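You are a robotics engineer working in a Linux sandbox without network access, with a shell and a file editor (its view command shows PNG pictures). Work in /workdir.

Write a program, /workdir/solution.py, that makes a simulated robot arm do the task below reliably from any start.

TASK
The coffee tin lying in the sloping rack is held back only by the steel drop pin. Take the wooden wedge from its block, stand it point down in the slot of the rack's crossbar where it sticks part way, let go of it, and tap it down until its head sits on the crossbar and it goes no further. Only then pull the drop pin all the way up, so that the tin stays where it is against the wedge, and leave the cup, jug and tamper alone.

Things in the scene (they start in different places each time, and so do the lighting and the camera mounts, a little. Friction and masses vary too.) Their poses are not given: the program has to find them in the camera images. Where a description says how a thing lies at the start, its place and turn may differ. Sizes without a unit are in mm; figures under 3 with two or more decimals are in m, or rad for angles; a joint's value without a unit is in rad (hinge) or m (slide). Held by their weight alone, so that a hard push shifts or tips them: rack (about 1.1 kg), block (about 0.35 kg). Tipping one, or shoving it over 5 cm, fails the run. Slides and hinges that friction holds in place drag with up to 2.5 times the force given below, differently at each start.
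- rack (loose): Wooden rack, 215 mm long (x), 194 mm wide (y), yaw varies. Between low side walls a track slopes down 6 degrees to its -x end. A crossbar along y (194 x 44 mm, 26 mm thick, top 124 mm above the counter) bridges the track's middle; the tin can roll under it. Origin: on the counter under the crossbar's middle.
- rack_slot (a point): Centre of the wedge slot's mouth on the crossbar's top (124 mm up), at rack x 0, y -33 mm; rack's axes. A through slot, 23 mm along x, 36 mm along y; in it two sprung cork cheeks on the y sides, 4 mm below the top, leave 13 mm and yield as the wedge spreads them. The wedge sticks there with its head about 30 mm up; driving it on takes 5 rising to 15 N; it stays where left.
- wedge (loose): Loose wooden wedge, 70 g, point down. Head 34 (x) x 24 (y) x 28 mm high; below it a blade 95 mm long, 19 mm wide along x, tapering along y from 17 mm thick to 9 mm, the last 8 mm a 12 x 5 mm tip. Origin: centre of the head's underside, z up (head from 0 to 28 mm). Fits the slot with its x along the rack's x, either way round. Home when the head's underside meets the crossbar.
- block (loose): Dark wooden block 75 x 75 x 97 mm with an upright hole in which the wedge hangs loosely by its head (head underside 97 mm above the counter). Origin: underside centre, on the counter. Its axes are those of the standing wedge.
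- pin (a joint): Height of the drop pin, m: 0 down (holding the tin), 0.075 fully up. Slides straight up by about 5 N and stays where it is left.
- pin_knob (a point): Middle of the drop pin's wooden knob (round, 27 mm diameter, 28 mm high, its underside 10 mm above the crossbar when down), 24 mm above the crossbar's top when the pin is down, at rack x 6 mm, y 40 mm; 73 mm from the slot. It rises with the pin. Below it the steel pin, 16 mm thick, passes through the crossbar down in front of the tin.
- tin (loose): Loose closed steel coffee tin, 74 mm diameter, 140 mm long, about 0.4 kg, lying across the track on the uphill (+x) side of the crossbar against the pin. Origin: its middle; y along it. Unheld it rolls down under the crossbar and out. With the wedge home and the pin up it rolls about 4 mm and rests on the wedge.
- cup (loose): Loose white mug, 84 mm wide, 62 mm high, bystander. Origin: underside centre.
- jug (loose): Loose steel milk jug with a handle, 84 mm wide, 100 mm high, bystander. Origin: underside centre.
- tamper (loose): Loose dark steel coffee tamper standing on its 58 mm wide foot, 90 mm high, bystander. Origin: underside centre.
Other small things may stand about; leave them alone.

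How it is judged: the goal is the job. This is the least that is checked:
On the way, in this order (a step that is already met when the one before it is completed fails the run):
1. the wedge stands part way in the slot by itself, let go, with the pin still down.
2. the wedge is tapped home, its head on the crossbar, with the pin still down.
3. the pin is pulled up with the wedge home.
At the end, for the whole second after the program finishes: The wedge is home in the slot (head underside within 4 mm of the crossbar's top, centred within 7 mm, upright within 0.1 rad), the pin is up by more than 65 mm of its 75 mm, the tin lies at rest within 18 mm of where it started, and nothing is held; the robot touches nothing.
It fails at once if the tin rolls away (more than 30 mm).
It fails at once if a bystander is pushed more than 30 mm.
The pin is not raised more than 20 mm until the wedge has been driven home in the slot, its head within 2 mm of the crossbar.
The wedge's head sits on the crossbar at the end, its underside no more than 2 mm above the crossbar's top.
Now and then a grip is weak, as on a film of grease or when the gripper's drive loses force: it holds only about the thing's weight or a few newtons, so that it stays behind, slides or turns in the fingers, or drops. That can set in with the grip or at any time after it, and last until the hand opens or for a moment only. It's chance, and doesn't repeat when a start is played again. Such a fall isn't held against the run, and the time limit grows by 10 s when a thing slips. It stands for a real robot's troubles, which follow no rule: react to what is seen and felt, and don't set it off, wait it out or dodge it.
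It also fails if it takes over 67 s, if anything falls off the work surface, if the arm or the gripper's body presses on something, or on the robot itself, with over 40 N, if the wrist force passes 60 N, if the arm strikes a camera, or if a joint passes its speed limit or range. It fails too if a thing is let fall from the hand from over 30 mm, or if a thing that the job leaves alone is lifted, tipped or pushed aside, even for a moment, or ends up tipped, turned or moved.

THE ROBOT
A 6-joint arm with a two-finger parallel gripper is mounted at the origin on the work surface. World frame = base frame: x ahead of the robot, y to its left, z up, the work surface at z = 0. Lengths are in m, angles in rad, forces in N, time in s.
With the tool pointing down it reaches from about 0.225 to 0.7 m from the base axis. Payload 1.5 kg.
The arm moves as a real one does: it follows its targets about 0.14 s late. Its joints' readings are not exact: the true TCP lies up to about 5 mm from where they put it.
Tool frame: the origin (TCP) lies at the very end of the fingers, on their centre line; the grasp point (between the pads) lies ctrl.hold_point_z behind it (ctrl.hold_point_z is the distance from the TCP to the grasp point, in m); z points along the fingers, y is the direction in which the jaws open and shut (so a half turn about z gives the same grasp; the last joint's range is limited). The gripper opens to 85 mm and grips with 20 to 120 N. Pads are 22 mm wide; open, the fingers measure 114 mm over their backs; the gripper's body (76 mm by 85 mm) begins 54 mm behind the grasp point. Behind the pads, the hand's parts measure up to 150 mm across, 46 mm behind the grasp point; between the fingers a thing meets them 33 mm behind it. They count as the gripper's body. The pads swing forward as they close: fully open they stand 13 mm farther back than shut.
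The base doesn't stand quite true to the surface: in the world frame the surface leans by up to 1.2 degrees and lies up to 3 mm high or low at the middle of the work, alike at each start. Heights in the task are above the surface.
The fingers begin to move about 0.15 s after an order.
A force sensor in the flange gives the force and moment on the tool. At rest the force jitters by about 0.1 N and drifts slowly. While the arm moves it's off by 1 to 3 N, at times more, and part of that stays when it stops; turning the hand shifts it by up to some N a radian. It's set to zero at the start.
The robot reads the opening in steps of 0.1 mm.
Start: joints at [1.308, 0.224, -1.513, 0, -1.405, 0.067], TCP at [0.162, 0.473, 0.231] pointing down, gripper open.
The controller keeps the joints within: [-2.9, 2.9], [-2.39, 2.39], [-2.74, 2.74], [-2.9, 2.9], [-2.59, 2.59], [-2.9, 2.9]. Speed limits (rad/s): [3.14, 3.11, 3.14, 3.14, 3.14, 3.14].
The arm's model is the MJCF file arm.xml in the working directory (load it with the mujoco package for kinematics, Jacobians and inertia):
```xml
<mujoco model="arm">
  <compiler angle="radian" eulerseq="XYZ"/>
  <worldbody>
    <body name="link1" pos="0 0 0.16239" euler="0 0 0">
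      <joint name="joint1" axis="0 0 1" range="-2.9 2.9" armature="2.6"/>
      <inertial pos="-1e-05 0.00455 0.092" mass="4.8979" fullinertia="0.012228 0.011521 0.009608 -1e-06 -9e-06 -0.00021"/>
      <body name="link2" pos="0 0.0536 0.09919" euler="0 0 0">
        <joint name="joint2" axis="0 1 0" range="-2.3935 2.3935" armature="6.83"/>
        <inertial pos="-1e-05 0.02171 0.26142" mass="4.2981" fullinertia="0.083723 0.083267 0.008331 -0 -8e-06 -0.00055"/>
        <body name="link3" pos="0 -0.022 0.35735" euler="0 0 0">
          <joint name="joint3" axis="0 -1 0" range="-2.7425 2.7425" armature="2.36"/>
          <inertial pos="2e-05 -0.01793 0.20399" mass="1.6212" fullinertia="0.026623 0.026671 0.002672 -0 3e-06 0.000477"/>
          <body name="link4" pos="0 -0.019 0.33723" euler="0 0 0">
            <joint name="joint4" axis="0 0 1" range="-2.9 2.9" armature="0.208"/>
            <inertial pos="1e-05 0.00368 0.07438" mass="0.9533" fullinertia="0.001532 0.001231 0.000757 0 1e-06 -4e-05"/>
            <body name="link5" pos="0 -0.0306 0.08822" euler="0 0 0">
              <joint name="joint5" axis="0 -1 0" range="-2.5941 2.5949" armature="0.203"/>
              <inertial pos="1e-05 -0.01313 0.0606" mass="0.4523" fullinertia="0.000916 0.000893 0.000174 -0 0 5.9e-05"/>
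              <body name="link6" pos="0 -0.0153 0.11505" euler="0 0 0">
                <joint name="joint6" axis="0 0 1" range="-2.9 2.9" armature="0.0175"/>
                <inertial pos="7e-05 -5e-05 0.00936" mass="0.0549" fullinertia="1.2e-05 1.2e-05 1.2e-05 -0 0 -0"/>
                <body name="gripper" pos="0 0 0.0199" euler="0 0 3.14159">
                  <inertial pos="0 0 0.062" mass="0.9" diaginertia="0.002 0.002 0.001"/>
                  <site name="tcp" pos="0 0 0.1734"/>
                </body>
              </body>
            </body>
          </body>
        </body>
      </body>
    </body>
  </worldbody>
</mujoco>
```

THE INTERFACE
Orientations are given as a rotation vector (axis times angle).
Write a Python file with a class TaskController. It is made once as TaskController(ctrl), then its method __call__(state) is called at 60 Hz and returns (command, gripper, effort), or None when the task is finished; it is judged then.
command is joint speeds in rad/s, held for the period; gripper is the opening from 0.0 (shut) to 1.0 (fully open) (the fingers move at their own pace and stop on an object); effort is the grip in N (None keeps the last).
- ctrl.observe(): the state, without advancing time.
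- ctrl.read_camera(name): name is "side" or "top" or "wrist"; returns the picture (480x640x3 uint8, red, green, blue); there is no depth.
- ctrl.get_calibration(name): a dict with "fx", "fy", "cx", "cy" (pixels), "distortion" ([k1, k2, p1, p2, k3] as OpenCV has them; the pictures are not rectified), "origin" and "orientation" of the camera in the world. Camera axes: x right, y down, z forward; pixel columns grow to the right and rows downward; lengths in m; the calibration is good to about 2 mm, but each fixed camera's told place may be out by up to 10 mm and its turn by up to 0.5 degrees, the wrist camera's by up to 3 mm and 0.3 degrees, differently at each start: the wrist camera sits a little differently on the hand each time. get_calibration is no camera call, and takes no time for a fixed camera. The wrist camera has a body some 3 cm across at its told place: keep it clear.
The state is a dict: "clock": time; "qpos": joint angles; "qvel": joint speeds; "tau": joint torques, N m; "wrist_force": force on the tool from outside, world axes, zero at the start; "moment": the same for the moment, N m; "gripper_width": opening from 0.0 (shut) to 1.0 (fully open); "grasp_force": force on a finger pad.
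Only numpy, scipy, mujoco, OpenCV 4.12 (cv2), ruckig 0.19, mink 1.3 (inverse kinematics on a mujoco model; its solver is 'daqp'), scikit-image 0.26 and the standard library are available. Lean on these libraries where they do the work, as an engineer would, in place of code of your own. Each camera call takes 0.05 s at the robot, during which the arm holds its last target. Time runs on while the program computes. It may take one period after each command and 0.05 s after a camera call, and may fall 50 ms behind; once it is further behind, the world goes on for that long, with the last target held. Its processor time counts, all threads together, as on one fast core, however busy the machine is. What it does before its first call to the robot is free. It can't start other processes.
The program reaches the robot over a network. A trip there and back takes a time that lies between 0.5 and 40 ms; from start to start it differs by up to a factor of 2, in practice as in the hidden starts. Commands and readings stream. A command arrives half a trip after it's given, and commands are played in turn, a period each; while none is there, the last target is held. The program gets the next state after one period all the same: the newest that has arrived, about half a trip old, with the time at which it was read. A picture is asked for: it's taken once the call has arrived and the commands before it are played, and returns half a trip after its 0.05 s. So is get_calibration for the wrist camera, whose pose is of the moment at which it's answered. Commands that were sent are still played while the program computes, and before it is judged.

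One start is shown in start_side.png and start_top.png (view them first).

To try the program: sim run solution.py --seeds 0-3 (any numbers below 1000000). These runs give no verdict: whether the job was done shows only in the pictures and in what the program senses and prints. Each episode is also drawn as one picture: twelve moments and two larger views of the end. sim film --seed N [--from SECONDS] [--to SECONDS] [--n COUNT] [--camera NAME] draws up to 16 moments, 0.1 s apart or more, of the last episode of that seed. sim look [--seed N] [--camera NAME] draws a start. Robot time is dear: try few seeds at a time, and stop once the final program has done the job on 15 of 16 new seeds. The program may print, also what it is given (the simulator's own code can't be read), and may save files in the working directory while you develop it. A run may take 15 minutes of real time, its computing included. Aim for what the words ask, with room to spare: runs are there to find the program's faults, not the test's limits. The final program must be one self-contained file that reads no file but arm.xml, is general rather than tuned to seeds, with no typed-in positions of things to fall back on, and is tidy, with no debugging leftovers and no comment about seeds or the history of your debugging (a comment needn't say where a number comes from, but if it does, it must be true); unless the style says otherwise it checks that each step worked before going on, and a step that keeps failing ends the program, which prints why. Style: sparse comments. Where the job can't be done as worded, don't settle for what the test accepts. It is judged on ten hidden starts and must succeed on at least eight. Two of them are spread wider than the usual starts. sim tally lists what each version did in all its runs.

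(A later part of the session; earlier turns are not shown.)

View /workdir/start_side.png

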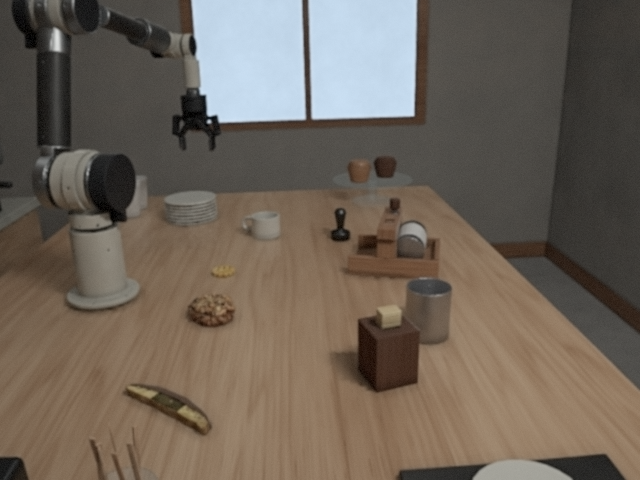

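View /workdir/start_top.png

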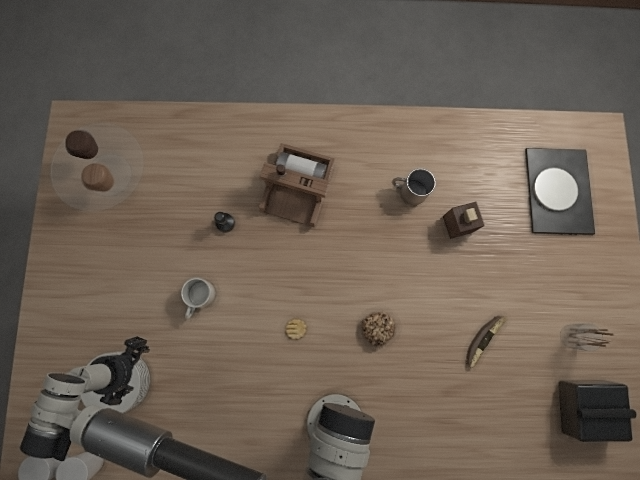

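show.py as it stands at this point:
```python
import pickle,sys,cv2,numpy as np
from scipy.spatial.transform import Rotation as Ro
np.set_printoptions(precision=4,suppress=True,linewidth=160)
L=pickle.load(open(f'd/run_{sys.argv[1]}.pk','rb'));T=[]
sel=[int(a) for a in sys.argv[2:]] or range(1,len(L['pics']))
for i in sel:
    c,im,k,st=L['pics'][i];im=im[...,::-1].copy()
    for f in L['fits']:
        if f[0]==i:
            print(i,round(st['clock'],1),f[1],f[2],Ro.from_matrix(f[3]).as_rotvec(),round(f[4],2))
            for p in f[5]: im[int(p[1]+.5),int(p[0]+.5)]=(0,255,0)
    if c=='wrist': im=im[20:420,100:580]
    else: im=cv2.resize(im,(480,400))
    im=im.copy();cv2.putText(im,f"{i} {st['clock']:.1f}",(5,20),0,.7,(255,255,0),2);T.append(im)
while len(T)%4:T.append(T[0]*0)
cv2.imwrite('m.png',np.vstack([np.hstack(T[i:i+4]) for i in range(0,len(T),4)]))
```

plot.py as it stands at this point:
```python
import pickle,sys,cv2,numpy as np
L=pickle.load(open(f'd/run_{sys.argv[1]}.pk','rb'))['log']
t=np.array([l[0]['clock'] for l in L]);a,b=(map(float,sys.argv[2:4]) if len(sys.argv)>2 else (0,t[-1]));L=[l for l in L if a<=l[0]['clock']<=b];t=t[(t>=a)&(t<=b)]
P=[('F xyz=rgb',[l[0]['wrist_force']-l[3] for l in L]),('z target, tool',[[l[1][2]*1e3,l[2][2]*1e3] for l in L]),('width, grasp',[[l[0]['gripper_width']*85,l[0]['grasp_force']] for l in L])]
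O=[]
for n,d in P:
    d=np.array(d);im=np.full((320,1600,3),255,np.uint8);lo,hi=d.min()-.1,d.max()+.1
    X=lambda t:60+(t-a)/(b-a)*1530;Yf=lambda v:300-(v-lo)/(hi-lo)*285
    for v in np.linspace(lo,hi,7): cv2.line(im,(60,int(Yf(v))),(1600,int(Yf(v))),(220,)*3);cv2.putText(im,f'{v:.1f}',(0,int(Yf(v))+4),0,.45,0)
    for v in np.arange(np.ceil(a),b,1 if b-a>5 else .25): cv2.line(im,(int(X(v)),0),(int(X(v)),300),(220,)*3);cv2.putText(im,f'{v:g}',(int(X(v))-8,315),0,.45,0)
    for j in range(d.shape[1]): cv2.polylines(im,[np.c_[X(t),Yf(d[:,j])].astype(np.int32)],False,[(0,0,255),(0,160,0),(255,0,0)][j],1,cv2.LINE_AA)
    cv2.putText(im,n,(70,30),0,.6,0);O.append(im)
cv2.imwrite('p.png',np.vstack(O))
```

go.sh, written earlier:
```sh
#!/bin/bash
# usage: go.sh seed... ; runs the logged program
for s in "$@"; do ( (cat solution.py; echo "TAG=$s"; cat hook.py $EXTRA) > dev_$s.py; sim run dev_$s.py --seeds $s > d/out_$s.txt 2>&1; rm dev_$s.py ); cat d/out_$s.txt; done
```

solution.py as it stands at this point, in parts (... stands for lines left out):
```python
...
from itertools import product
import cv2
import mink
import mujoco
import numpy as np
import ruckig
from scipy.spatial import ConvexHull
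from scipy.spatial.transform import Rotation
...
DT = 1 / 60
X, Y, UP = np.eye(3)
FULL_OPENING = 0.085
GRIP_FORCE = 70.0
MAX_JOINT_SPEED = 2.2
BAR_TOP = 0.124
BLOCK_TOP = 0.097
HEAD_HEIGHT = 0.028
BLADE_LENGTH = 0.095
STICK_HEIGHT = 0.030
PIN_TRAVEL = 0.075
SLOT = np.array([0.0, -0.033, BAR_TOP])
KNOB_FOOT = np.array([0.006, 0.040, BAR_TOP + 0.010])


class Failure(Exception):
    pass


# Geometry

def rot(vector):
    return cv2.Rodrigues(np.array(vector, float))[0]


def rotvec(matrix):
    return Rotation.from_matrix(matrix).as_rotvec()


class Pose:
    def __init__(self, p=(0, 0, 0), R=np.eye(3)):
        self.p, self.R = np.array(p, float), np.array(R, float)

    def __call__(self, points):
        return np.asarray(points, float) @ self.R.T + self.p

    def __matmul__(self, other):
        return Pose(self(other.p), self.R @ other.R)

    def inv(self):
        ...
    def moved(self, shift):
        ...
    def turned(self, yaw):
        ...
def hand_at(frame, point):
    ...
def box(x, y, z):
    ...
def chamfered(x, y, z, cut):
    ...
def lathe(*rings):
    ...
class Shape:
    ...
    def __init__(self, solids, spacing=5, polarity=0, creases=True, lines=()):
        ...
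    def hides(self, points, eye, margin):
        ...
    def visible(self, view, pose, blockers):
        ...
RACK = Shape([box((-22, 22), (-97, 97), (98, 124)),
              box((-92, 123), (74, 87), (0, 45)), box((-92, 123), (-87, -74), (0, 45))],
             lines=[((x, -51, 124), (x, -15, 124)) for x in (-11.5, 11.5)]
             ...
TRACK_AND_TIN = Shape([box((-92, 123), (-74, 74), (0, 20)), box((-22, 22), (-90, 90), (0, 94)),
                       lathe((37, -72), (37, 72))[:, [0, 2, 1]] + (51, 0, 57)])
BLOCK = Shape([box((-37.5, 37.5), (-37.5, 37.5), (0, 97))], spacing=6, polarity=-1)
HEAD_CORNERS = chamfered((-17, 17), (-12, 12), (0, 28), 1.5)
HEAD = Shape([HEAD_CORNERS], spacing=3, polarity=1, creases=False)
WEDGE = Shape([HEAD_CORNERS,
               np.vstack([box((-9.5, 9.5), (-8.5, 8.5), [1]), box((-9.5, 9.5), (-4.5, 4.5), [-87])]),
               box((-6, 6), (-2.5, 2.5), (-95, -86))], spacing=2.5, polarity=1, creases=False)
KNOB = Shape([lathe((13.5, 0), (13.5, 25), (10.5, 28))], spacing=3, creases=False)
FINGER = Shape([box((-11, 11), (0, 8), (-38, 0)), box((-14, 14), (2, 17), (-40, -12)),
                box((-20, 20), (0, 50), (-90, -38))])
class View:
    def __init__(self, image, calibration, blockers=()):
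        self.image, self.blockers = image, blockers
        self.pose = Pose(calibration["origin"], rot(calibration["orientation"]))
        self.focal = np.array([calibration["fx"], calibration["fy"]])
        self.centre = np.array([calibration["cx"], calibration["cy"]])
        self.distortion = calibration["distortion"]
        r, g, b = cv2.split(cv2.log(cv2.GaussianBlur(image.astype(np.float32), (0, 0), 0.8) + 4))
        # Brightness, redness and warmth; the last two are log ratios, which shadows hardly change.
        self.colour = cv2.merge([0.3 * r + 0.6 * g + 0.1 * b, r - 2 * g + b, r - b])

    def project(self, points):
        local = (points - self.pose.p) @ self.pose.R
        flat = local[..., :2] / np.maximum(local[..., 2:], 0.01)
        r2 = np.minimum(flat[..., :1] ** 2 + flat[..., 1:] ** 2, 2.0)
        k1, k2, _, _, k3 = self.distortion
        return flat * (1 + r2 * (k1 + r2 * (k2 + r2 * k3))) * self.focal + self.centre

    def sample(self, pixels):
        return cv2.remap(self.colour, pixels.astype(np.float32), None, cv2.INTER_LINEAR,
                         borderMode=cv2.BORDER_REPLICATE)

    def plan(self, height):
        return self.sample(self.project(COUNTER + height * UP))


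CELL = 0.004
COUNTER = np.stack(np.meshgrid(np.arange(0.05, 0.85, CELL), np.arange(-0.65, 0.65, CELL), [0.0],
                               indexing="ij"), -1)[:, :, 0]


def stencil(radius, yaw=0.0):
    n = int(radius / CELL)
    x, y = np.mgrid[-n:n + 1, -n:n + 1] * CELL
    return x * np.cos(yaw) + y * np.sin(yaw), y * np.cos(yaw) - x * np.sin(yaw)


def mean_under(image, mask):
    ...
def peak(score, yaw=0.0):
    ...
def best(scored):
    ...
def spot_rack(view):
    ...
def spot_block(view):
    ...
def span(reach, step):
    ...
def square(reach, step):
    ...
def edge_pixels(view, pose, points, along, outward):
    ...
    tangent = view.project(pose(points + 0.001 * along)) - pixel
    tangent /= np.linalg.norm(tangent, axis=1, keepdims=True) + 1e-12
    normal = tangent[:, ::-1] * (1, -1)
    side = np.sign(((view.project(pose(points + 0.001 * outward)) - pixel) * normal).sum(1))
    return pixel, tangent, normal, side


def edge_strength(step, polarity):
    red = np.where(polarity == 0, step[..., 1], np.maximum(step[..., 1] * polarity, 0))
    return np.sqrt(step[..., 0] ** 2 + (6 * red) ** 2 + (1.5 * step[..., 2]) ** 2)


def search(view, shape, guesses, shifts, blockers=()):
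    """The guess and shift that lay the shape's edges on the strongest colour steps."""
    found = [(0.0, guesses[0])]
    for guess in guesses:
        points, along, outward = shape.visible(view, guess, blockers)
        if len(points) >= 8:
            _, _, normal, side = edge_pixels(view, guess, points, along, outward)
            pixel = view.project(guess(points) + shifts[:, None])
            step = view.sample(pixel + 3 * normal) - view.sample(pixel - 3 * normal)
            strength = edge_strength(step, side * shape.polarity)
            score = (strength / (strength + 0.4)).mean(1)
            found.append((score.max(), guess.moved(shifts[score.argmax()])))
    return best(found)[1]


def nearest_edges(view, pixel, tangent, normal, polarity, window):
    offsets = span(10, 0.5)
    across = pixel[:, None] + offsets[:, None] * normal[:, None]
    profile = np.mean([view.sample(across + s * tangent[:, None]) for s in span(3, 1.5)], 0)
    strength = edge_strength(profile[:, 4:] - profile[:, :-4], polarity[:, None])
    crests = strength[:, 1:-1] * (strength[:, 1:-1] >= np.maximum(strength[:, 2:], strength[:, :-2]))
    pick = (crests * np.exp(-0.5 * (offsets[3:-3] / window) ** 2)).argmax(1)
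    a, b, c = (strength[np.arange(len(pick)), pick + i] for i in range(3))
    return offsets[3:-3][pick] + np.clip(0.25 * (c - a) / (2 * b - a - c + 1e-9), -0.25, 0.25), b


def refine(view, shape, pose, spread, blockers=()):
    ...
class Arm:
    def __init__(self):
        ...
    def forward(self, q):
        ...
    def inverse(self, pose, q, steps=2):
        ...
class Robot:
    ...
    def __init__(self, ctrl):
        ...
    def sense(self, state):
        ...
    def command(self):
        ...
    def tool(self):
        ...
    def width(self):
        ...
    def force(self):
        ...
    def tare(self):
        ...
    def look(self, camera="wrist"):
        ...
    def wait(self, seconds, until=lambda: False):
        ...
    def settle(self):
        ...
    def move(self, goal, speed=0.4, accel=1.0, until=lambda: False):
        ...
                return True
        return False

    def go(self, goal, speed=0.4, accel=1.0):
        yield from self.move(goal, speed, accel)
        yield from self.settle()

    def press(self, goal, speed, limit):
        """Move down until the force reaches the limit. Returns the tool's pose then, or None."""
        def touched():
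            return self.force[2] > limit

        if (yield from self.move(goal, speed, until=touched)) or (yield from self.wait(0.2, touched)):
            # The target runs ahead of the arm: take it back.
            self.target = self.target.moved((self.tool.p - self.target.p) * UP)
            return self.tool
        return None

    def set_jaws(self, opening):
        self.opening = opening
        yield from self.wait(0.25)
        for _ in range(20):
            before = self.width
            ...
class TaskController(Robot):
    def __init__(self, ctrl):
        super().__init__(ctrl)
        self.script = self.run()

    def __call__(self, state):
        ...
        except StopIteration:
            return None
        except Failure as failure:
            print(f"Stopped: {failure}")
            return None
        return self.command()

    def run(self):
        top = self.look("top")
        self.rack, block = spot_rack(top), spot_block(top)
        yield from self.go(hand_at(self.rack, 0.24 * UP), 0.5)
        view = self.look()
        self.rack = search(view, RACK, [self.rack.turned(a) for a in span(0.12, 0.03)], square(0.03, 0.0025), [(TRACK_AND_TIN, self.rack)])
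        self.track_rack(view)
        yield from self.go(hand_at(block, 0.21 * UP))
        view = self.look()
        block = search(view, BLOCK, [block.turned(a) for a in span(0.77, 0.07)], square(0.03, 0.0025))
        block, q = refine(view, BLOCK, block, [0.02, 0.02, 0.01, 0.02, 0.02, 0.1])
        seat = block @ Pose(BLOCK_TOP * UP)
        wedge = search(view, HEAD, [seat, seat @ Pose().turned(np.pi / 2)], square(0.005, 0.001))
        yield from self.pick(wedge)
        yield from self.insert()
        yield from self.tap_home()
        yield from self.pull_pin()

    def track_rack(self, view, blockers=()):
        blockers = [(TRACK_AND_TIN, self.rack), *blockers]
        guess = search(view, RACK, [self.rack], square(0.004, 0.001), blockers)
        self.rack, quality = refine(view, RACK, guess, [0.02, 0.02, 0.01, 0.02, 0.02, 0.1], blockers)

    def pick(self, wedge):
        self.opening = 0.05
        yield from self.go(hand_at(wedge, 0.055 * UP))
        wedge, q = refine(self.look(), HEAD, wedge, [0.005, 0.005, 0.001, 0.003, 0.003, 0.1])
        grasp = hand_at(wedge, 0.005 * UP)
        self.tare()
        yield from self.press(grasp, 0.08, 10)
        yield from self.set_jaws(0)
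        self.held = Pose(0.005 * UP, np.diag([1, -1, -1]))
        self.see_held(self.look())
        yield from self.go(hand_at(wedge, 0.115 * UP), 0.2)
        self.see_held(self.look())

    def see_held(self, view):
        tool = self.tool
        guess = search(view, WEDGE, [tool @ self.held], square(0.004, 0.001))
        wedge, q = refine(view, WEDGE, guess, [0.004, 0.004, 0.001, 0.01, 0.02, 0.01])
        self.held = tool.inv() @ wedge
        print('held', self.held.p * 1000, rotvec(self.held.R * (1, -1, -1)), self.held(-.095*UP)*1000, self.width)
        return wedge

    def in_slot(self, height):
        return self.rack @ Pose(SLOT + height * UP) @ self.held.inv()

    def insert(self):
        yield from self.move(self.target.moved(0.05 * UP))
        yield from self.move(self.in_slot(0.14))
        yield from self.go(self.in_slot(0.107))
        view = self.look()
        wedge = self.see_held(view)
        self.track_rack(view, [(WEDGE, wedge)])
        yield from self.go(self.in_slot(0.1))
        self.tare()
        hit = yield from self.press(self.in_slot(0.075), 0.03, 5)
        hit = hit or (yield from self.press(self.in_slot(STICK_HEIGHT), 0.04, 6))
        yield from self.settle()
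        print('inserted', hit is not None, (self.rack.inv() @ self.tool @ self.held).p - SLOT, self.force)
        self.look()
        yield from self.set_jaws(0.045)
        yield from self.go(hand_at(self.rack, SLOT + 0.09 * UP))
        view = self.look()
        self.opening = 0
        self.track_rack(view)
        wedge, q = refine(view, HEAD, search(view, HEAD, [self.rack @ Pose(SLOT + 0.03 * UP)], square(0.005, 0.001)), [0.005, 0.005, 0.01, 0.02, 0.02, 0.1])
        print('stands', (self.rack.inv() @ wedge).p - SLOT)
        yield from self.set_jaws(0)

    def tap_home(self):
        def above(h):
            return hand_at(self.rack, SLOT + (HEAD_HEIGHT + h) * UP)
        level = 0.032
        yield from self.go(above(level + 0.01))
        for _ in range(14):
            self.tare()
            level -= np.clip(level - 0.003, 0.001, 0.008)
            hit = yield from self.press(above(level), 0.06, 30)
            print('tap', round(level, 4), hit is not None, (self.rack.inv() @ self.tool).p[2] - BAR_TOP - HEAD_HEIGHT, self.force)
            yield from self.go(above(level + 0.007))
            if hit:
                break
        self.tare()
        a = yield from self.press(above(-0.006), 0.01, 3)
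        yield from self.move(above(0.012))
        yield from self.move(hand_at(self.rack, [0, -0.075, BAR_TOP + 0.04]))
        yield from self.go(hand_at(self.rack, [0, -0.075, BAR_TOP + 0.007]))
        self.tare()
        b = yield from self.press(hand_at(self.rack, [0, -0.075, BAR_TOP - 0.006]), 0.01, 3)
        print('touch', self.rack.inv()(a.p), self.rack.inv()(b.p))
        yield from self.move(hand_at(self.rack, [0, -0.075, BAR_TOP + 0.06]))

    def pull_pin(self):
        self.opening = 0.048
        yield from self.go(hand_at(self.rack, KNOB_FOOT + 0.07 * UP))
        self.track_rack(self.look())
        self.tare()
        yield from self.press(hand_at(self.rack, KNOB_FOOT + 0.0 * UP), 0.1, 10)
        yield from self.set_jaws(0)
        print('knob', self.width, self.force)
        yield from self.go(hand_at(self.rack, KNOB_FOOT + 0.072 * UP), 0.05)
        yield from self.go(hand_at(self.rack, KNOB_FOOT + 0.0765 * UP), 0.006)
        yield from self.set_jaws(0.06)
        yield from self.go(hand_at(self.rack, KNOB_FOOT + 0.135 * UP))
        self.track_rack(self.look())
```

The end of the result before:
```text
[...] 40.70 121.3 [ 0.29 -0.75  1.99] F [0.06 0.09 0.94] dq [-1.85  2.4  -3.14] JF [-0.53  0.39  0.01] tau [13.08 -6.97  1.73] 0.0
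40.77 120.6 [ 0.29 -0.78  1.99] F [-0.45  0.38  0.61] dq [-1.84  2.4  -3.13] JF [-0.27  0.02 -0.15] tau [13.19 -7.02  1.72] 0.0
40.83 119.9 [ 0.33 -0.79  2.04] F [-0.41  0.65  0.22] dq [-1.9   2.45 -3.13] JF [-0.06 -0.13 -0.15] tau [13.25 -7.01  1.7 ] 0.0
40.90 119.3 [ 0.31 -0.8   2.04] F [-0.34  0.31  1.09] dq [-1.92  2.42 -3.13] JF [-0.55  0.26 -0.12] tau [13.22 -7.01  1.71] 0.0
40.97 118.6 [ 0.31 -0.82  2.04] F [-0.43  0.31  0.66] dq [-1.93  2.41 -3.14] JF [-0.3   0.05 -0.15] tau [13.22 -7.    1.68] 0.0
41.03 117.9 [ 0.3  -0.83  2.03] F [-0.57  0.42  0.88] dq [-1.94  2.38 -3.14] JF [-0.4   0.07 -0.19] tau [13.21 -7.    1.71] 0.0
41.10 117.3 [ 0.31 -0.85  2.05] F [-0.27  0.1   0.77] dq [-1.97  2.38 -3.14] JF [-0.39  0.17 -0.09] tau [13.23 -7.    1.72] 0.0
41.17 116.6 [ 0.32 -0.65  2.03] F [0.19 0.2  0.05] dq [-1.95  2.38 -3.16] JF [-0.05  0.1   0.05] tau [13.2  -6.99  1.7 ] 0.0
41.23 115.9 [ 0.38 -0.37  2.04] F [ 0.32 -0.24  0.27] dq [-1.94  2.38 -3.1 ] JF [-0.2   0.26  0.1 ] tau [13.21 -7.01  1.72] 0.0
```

```bash
cd /workdir; cat > zoom.py <<'E'
import pickle,sys,cv2,numpy as np
T=[]
for a in sys.argv[1:]:
    s,i=a.split(':');i=int(i);L=pickle.load(open(f'd/run_{s}.pk','rb'));k=6
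    im=cv2.resize(L['pics'][i][1][...,::-1],None,fx=k,fy=k,interpolation=cv2.INTER_CUBIC)
    for f in L['fits']:
        if f[0]==i and f[1]!='RACK':
            for p in f[5]: cv2.circle(im,tuple((((p+.5)*k-.5)*16).astype(int)),24,(0,255,0),-1,cv2.LINE_AA,4)
    T.append(im[195*k:325*k,305*k:415*k])
cv2.imwrite('m.png',np.hstack(T))
E
python zoom.py 0:5 0:6
```

View /workdir/m.png

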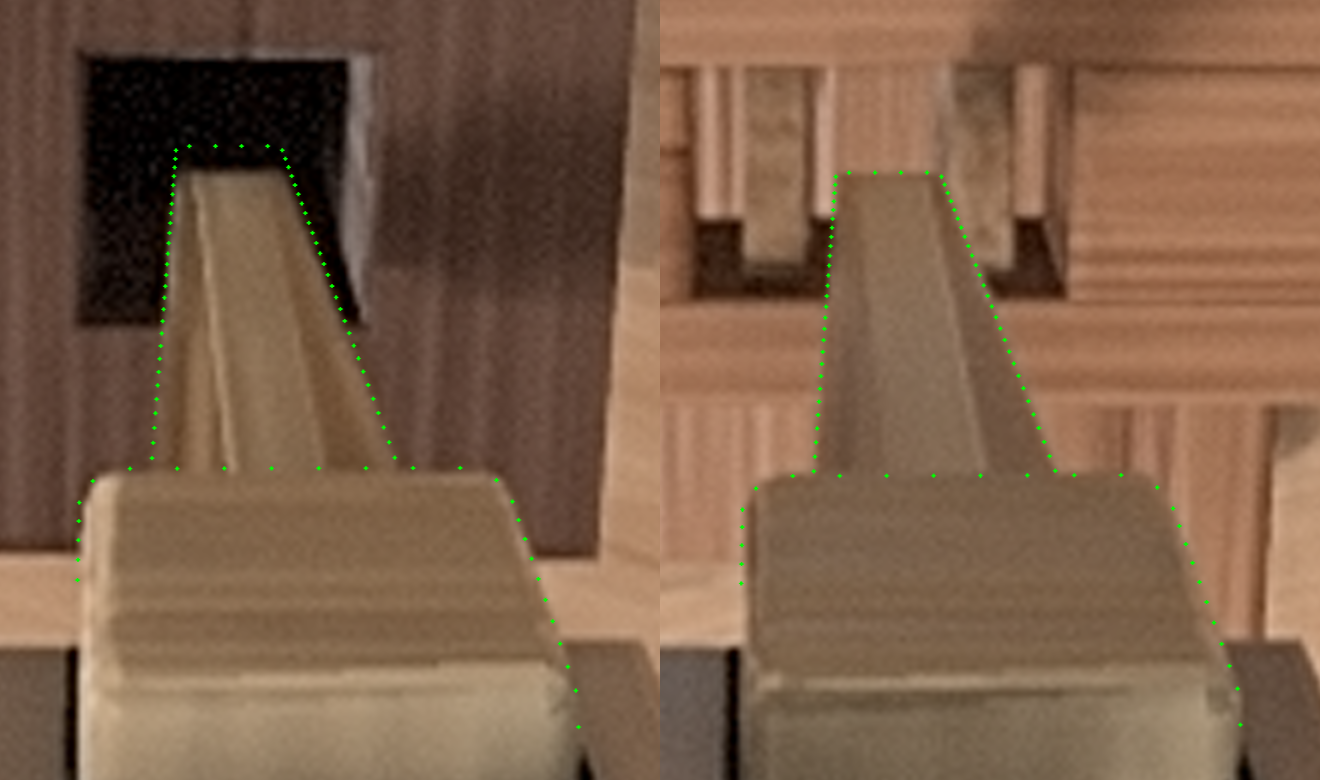

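```bash
cd /workdir; python - <<'E'
s=open('solution.py').read()
def rep(a,b):
    global s
    assert s.count(a)==1,a
    s=s.replace(a,b)
rep(s[s.index("        r, g, b = cv2.split(cv2.log"):s.index("    def project")],
'''        self.rgb = cv2.GaussianBlur(image.astype(np.float32), (0, 0), 0.8) + 4

''')
rep("cv2.remap(self.colour,","cv2.remap(self.rgb,")
rep("return self.sample(self.project(COUNTER + height * UP))","return np.log(self.sample(self.project(COUNTER + height * UP))) @ TONES.T")
rep("# Vision\n\n",'''# Vision

# Brightness, redness and warmth from log RGB; shadows hardly change the last two.
TONES = np.float32([[0.3, 0.6, 0.1], [1, -2, 1], [1, 0, -1]])
CELL = 0.004
COUNTER = np.stack(np.meshgrid(np.arange(0.05, 0.85, CELL), np.arange(-0.65, 0.65, CELL), [0.0],
                               indexing="ij"), -1)[:, :, 0]


''')
i=s.rindex("CELL = 0.004");s=s[:i]+s[s.index("def stencil"):]
rep('''def edge_strength(step, polarity):
''','''def edge_strength(relative_change, polarity):
    step = cv2.transform(relative_change, TONES)
''')
rep('''            step = view.sample(pixel + 3 * normal) - view.sample(pixel - 3 * normal)
            strength = edge_strength(step, side * shape.polarity)
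''','''            ratio = view.sample(pixel + 3 * normal) / view.sample(pixel - 3 * normal)
            strength = edge_strength(np.log(ratio), side * shape.polarity)
''')
rep('''    strength = edge_strength(profile[:, 4:]''','''    profile /= profile.mean(1, keepdims=True)
    strength = edge_strength(profile[:, 4:]''')
rep('''    def press(self, goal, speed, limit):
        """Move down until the force reaches the limit. Returns the tool's pose then, or None."""
        def touched():
            return self.force[2] > limit

        if (yield from self.move(goal, speed, until=touched)) or (yield from self.wait(0.2, touched)):
            # The target runs ahead of the arm: take it back.
            self.target = self.target.moved((self.tool.p - self.target.p) * UP)
            return self.tool
        return None
''','''    def press(self, goal, speed, limit, until=lambda: False):
        """Move down; True if the force limit or until() stopped it."""
        def stop():
            return self.force[2] > limit or until()

        stopped = (yield from self.move(goal, speed, until=stop)) or (yield from self.wait(0.2, stop))
        if stopped:
            # The target runs ahead of the compliant arm: take it back.
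            self.target = self.target.moved((self.tool.p - self.target.p) * UP)
        return stopped
''')
s=s[:s.index("    def run(self):")]+'''    def run(self):
        yield from self.survey()
        yield from retry(self.stand_wedge, 4)
        yield from retry(self.drive_home, 2)
        yield from retry(self.pull_pin, 4)
        print("Done: the wedge is home and the pin is up.")

    def survey(self):
        top = self.look("top")
        self.rack, self.block = spot_rack(top), spot_block(top)
        yield from self.go(hand_at(self.rack, 0.24 * UP), 0.5)
        view = self.look()
        self.rack = search(view, RACK, [self.rack.turned(a) for a in span(0.12, 0.03)], square(0.03, 0.0025),
                           [(TRACK_AND_TIN, self.rack)])
        self.see_rack(view)

    def see_rack(self, view, blockers=()):
        blockers = [(TRACK_AND_TIN, self.rack), (KNOB, self.knob), *blockers]
        guess = search(view, RACK, [self.rack.turned(a) for a in span(0.03, 0.03)], square(0.0075, 0.0015), blockers)
        rack, quality = refine(view, RACK, guess, STANDING, blockers)
        check(quality > 0.6, "the rack isn't seen where expected")
        self.rack = rack

    def see_wedge_in_block(self, view):
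        guess = search(view, BLOCK, [self.block.turned(a) for a in span(0.77, 0.07)], square(0.03, 0.0025))
        block, quality = refine(view, BLOCK, guess, STANDING)
        check(quality > 0.6, "the block isn't seen where expected")
        self.block = block
        seats = [block @ Pose(BLOCK_TOP * UP).turned(a + b) for a in (0, np.pi / 2) for b in span(0.3, 0.1)]
        wedge, quality = refine(view, HEAD, search(view, HEAD, seats, square(0.006, 0.001)), SEATED)
        check(quality > 0.7, "the wedge isn't in its block")
        return wedge

    def see_wedge_in_hand(self, view):
        """The pads leave the wedge free to slide along them and to swing about the jaws' axis."""
        tool, pivot = self.tool, Pose(-0.012 * UP)
        swung = [tool @ pivot @ Pose(R=rot(a * Y)) @ pivot.inv() @ self.held for a in span(0.3, 0.03)]
        slides = np.array(list(product(span(0.004, 0.001), span(0.003, 0.001), np.arange(-0.004, 0.021, 0.002))))
        wedge, quality = refine(view, WEDGE, search(view, WEDGE, swung, slides @ tool.R.T), PINCHED)
        check(self.holding and quality > 0.6, "the wedge isn't seen in the hand")
        self.held = tool.inv() @ wedge
        return wedge

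    def see_wedge_in_slot(self, view):
        guesses = [self.rack @ Pose(SLOT + h * UP) for h in np.arange(0, 0.056, 0.003)]
        wedge, quality = refine(view, HEAD, search(view, HEAD, guesses, square(0.005, 0.001)), STANDING)
        check(quality > 0.7, "the wedge isn't standing in the slot")
        return self.rack.inv()(wedge.p) - SLOT

    def see_pin(self, view):
        guesses = [self.rack @ Pose(KNOB_FOOT + h * UP) for h in np.arange(0, PIN_TRAVEL + 0.004, 0.002)]
        knob, quality = refine(view, KNOB, search(view, KNOB, guesses, np.zeros((1, 3))), GUIDED)
        check(quality > 0.5, "the pin's knob isn't seen")
        self.pin_height = (self.rack.inv()(knob.p) - KNOB_FOOT)[2]

    @property
    def knob(self):
        return self.rack @ Pose(KNOB_FOOT + self.pin_height * UP)

    @property
    def holding(self):
        return self.width > 0.018

    @property
    def height_over_bar(self):
        return self.rack.inv()(self.tool.p)[2] - BAR_TOP

    def stand_wedge(self):
        self.opening = 0.05
        yield from self.rise_to(0.2)
        yield from self.go(hand_at(self.block, 0.2 * UP))
        yield from self.take_wedge(self.see_wedge_in_block(self.look()))
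        yield from self.insert_wedge()
        yield from self.set_jaws(0.045)
        yield from self.go(hand_at(self.rack, SLOT + 0.09 * UP))
        view = self.look()
        self.see_rack(view)
        self.head = self.see_wedge_in_slot(view)

    def carry(self, goal, speed=0.4):
        dropped = yield from self.move(goal, speed, until=lambda: not self.holding)
        check(not dropped, "the wedge slipped out of the hand")

    def take_wedge(self, wedge):
        yield from self.go(hand_at(wedge, 0.05 * UP))
        wedge, quality = refine(self.look(), HEAD, wedge, SEATED)
        check(quality > 0.7, "the wedge's head isn't seen under the hand")
        self.tare()
        blocked = yield from self.press(hand_at(wedge, 0.005 * UP), 0.07, 10)
        check(not blocked, "the fingers met something on the way to the wedge")
        yield from self.set_jaws(0)
        check(self.holding, "the fingers missed the wedge")
        self.held = Pose(0.005 * UP, rot(np.pi * X))
        yield from self.carry(hand_at(wedge, (CARRY_HEIGHT - BLOCK_TOP) * UP), 0.25)

    def over_slot(self, height):
        return self.rack @ Pose(SLOT + height * UP) @ self.held.inv()

    def insert_wedge(self):
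        yield from self.carry(self.over_slot(CARRY_HEIGHT - BAR_TOP))
        for _ in range(3):
            yield from self.carry(self.over_slot(BLADE_LENGTH + 0.022))
            yield from self.settle()
            view = self.look()
            self.see_rack(view, [(WEDGE, self.see_wedge_in_hand(view))])
            self.tare()
            yield from self.carry(self.over_slot(BLADE_LENGTH + 0.006), 0.06)
            yield from self.press(self.over_slot(STICK_HEIGHT), 0.035, 7)
            if self.rack.inv()((self.tool @ self.held).p)[2] < BAR_TOP + STICK_HEIGHT + 0.012:
                return
        raise Failure("the wedge won't enter the slot")

    def over_head(self, height):
        return hand_at(self.rack, SLOT + (HEAD_HEIGHT + height) * UP)

    def tap(self, level, limit):
        """One stroke of the shut fingertips on a head at this level. Returns the new level and the force."""
        if level > 0.012:
            depth, speed = max(level - 0.008, 0.007), 0.035
        else:
            depth, speed = -0.008, 0.018
        yield from self.press(self.over_head(depth - 0.02), speed, limit,
                              lambda: self.height_over_bar - HEAD_HEIGHT < depth)
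        force = self.force[2]
        yield from self.wait(0.1)
        level = self.height_over_bar - HEAD_HEIGHT
        yield from self.move(self.over_head(level + 0.01))
        yield from self.wait(0.4, lambda: self.height_over_bar - HEAD_HEIGHT > level + 0.002)
        yield from self.move(self.over_head(level + 0.003))
        return level, force

    def feel(self, point):
        """The height over the crossbar at which the fingertips touch, near a point of the rack."""
        yield from self.go(hand_at(self.rack, point + 0.007 * UP))
        self.tare()
        touched = yield from self.press(hand_at(self.rack, point - 0.015 * UP), 0.012, 3)
        check(touched, "the fingertips found nothing to touch")
        return self.height_over_bar

    def drive_home(self):
        yield from self.set_jaws(0)
        level = self.head[2]
        yield from self.go(self.over_head(level + 0.01))
        self.tare()
        for _ in range(10):
            before = level
            level, force = yield from self.tap(level, TAP_FORCE)
            if force > TAP_FORCE and before - level < 0.0004:
                break
        self.head = level * UP
        head_top = yield from self.feel(SLOT + (HEAD_HEIGHT + level) * UP)
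        clear = (head_top + 0.012) * UP
        yield from self.move(hand_at(self.rack, SLOT + clear))
        check(level < 0.008, "the wedge jams part way")
        yield from self.move(hand_at(self.rack, BARE_BAR + clear))
        gap = head_top - HEAD_HEIGHT - (yield from self.feel(BARE_BAR + level * UP))
        yield from self.move(hand_at(self.rack, BARE_BAR + 0.06 * UP))
        check(abs(gap) < 0.0015, f"the wedge's head stays {gap * 1000:.1f} mm above the crossbar")

    def look_at_pin(self, height):
        self.opening = 0.05
        yield from self.go(hand_at(self.rack, KNOB_FOOT + (height + 0.06) * UP))
        view = self.look()
        self.see_rack(view, [(HEAD, self.rack @ Pose(SLOT))])
        self.see_pin(view)

    def pull_pin(self):
        yield from self.look_at_pin(self.pin_height)
        self.tare()
        grasp = hand_at(self.knob, (0, 0, 0))
        blocked = yield from self.press(grasp, 0.08, 10)
        check(not blocked, "the fingers met something on the way to the knob")
        yield from self.set_jaws(0)
        travel, axis = PIN_TRAVEL - self.pin_height, self.rack.R[:, 2]
        end = self.height_over_bar + travel
        yield from self.move(grasp.moved(max(travel - 0.004, 0) * axis), 0.05, until=lambda: self.force[2] < -22)
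        drag = max(-self.force[2], 5)
        yield from self.move(grasp.moved((travel + 0.015) * axis), 0.01, until=lambda: (
            not self.holding or -self.force[2] > drag + 5 or self.height_over_bar > end + 0.0005))
        yield from self.set_jaws(0.05)
        yield from self.look_at_pin(PIN_TRAVEL)
        check(self.pin_height > PIN_TRAVEL - 0.004, f"the pin is only {self.pin_height * 1000:.0f} mm up")
'''
rep('''class Failure(Exception):
    pass
''','''class Failure(Exception):
    pass


def check(condition, complaint):
    if not condition:
        raise Failure(complaint)


def retry(step, tries):
    for left in reversed(range(tries)):
        try:
            return (yield from step())
        except Failure as failure:
            if not left:
                raise
            print(f"Trying again: {failure}")
''')
rep('''BAR_TOP + 0.010])
''','''BAR_TOP + 0.010])
BARE_BAR = np.array([0.0, -0.075, BAR_TOP])
CARRY_HEIGHT = 0.27
TAP_FORCE = 25.0

# How far an edge fit may stray from its guess, along and about the thing's own axes.
STANDING = (0.02, 0.02, 0.01, 0.02, 0.02, 0.1)
SEATED = (0.005, 0.005, 0.001, 0.003, 0.003, 0.1)
PINCHED = (0.004, 0.004, 0.002, 0.01, 0.03, 0.01)
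GUIDED = (0.0001, 0.0005, 0.01, 0.001, 0.001, 0.001)
''')
rep('''    def press(self''','''    def rise_to(self, height):
        yield from self.move(self.target.moved(max(height - self.target.p[2], 0) * UP))

    def press(self''')
rep('''        self.script = self.run()
''','''        self.rack = self.block = self.held = self.head = None
        self.pin_height = 0.0
        self.script = self.run()
''')
open('solution.py','w').write(s)
E
cat >> hook.py <<'E'
    def see_wedge_in_hand(s,v):
        w=super().see_wedge_in_hand(v);print('held',s.held.p*1e3,rotvec(s.held.R*(1,-1,-1)),'tip',s.held(-.095*UP)*1e3);return w
    def see_wedge_in_slot(s,v):
        w=super().see_wedge_in_slot(v);print('stands',w*1e3,round(s.state['clock'],1));return w
    def see_pin(s,v):
        super().see_pin(v);print('pin %.1f'%(s.pin_height*1e3),'rack',s.rack.p*1e3)
    def tap(s,*a):
        r=yield from super().tap(*a);print('tap %.1f/%.0f'%(r[0]*1e3,r[1]),end=' ');return r
    def feel(s,*a):
        r=yield from super().feel(*a);print('feel %.2f'%(r*1e3),end=' ');return r
E
./go.sh 1 && python show.py 1 && python plot.py 1
```

View /workdir/m.png

View /workdir/p.png

```text
seed 1: ran (50.62 s, 1.9 s of it while the program computed)
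  peaks (forces smoothed over 0.04 s; joint_speed as a share of its limit): {'wrist_N': 32.53, 'joint_speed': 0.32}
  printed:
    held [-1.3778 -3.6066  7.4917] [0.0025 0.0068 0.001 ] tip [ -0.7275  -3.8432 102.4892]
    stands [ 1.4425  0.449  28.7604] 15.8
    tap 18.6/6 tap 8.5/8 tap -1.6/26 tap -1.6/26 feel 26.56 feel -1.11 pin -1.8 rack [579.3699 194.5509  -4.4358]
    pin 70.5 rack [576.0069 199.8916  -4.1285]
    Trying again: the pin is only 71 mm up
    pin 70.4 rack [575.9121 199.7866  -4.2856]
    pin 70.6 rack [571.6494 205.7882  -3.8301]
    Trying again: the pin is only 71 mm up
    pin 70.6 rack [571.4183 205.5382  -4.1805]
    pin 70.1 rack [567.747  211.7077  -3.7742]
    Trying again: the pin is only 70 mm up
    pin 70.7 rack [567.55   211.2946  -3.9732]
    pin 70.4 rack [563.7471 216.9755  -3.6912]
    Stopped: the pin is only 70 mm up
seed 1 drawn, picture: /workdir/pics/film_7_1.png
1 run
1 2.8 RACK [ 0.579   0.1942 -0.0041] [0.0083 0.0202 0.2702] 0.93
2 5.1 BLOCK [ 0.6044 -0.2422 -0.0098] [0.0088 0.0161 0.0295] 0.95
2 5.1 HEAD [ 0.6057 -0.2431  0.0872] [0.0089 0.0161 0.0294] 1.0
3 6.5 HEAD [ 0.6039 -0.2433  0.0874] [0.0089 0.0161 0.0325] 1.0
4 11.4 WEDGE [0.5909 0.1643 0.2346] [0.0119 0.013  0.2691] 0.96
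4 11.4 RACK [ 0.579   0.1947 -0.0039] [0.0143 0.0208 0.2676] 0.92
5 15.8 RACK [ 0.5793  0.1946 -0.0033] [0.0153 0.0209 0.2675] 0.88
5 15.8 HEAD [0.5927 0.1617 0.1488] [0.0164 0.0206 0.272 ] 0.96
6 29.3 RACK [ 0.5794  0.1946 -0.0044] [0.011  0.016  0.2699] 0.95
6 29.3 KNOB [0.5767 0.2337 0.1282] [0.011  0.016  0.2699] 1.0
7 34.7 RACK [ 0.576   0.1999 -0.0041] [0.0108 0.0175 0.2568] 0.89
7 34.7 KNOB [0.5754 0.2385 0.2008] [0.0108 0.0175 0.2568] 0.94
8 35.6 RACK [ 0.5759  0.1998 -0.0043] [0.0085 0.0172 0.2573] 0.95
8 35.6 KNOB [0.5752 0.2387 0.2005] [0.0085 0.0172 0.2573] 0.97
9 39.5 RACK [ 0.5716  0.2058 -0.0038] [0.0106 0.0184 0.2472] 0.87
9 39.5 KNOB [0.5716 0.2445 0.2011] [0.0106 0.0184 0.2472] 0.94
10 40.5 RACK [ 0.5714  0.2055 -0.0042] [0.0075 0.0187 0.2476] 0.96
10 40.5 KNOB [0.5714 0.2447 0.2007] [0.0075 0.0187 0.2476] 0.94
11 44.4 RACK [ 0.5677  0.2117 -0.0038] [0.0146 0.0178 0.2347] 0.84
11 44.4 KNOB [0.5681 0.2499 0.2009] [0.0146 0.0178 0.2347] 0.97
12 45.3 RACK [ 0.5675  0.2113 -0.004 ] [0.009  0.0188 0.2361] 0.96
12 45.3 KNOB [0.568  0.2502 0.201 ] [0.009  0.0188 0.2361] 0.94
13 49.1 RACK [ 0.5637  0.217  -0.0037] [0.0115 0.0185 0.2252] 0.87
13 49.1 KNOB [0.5646 0.2556 0.2011] [0.0114 0.0185 0.2252] 0.94
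```

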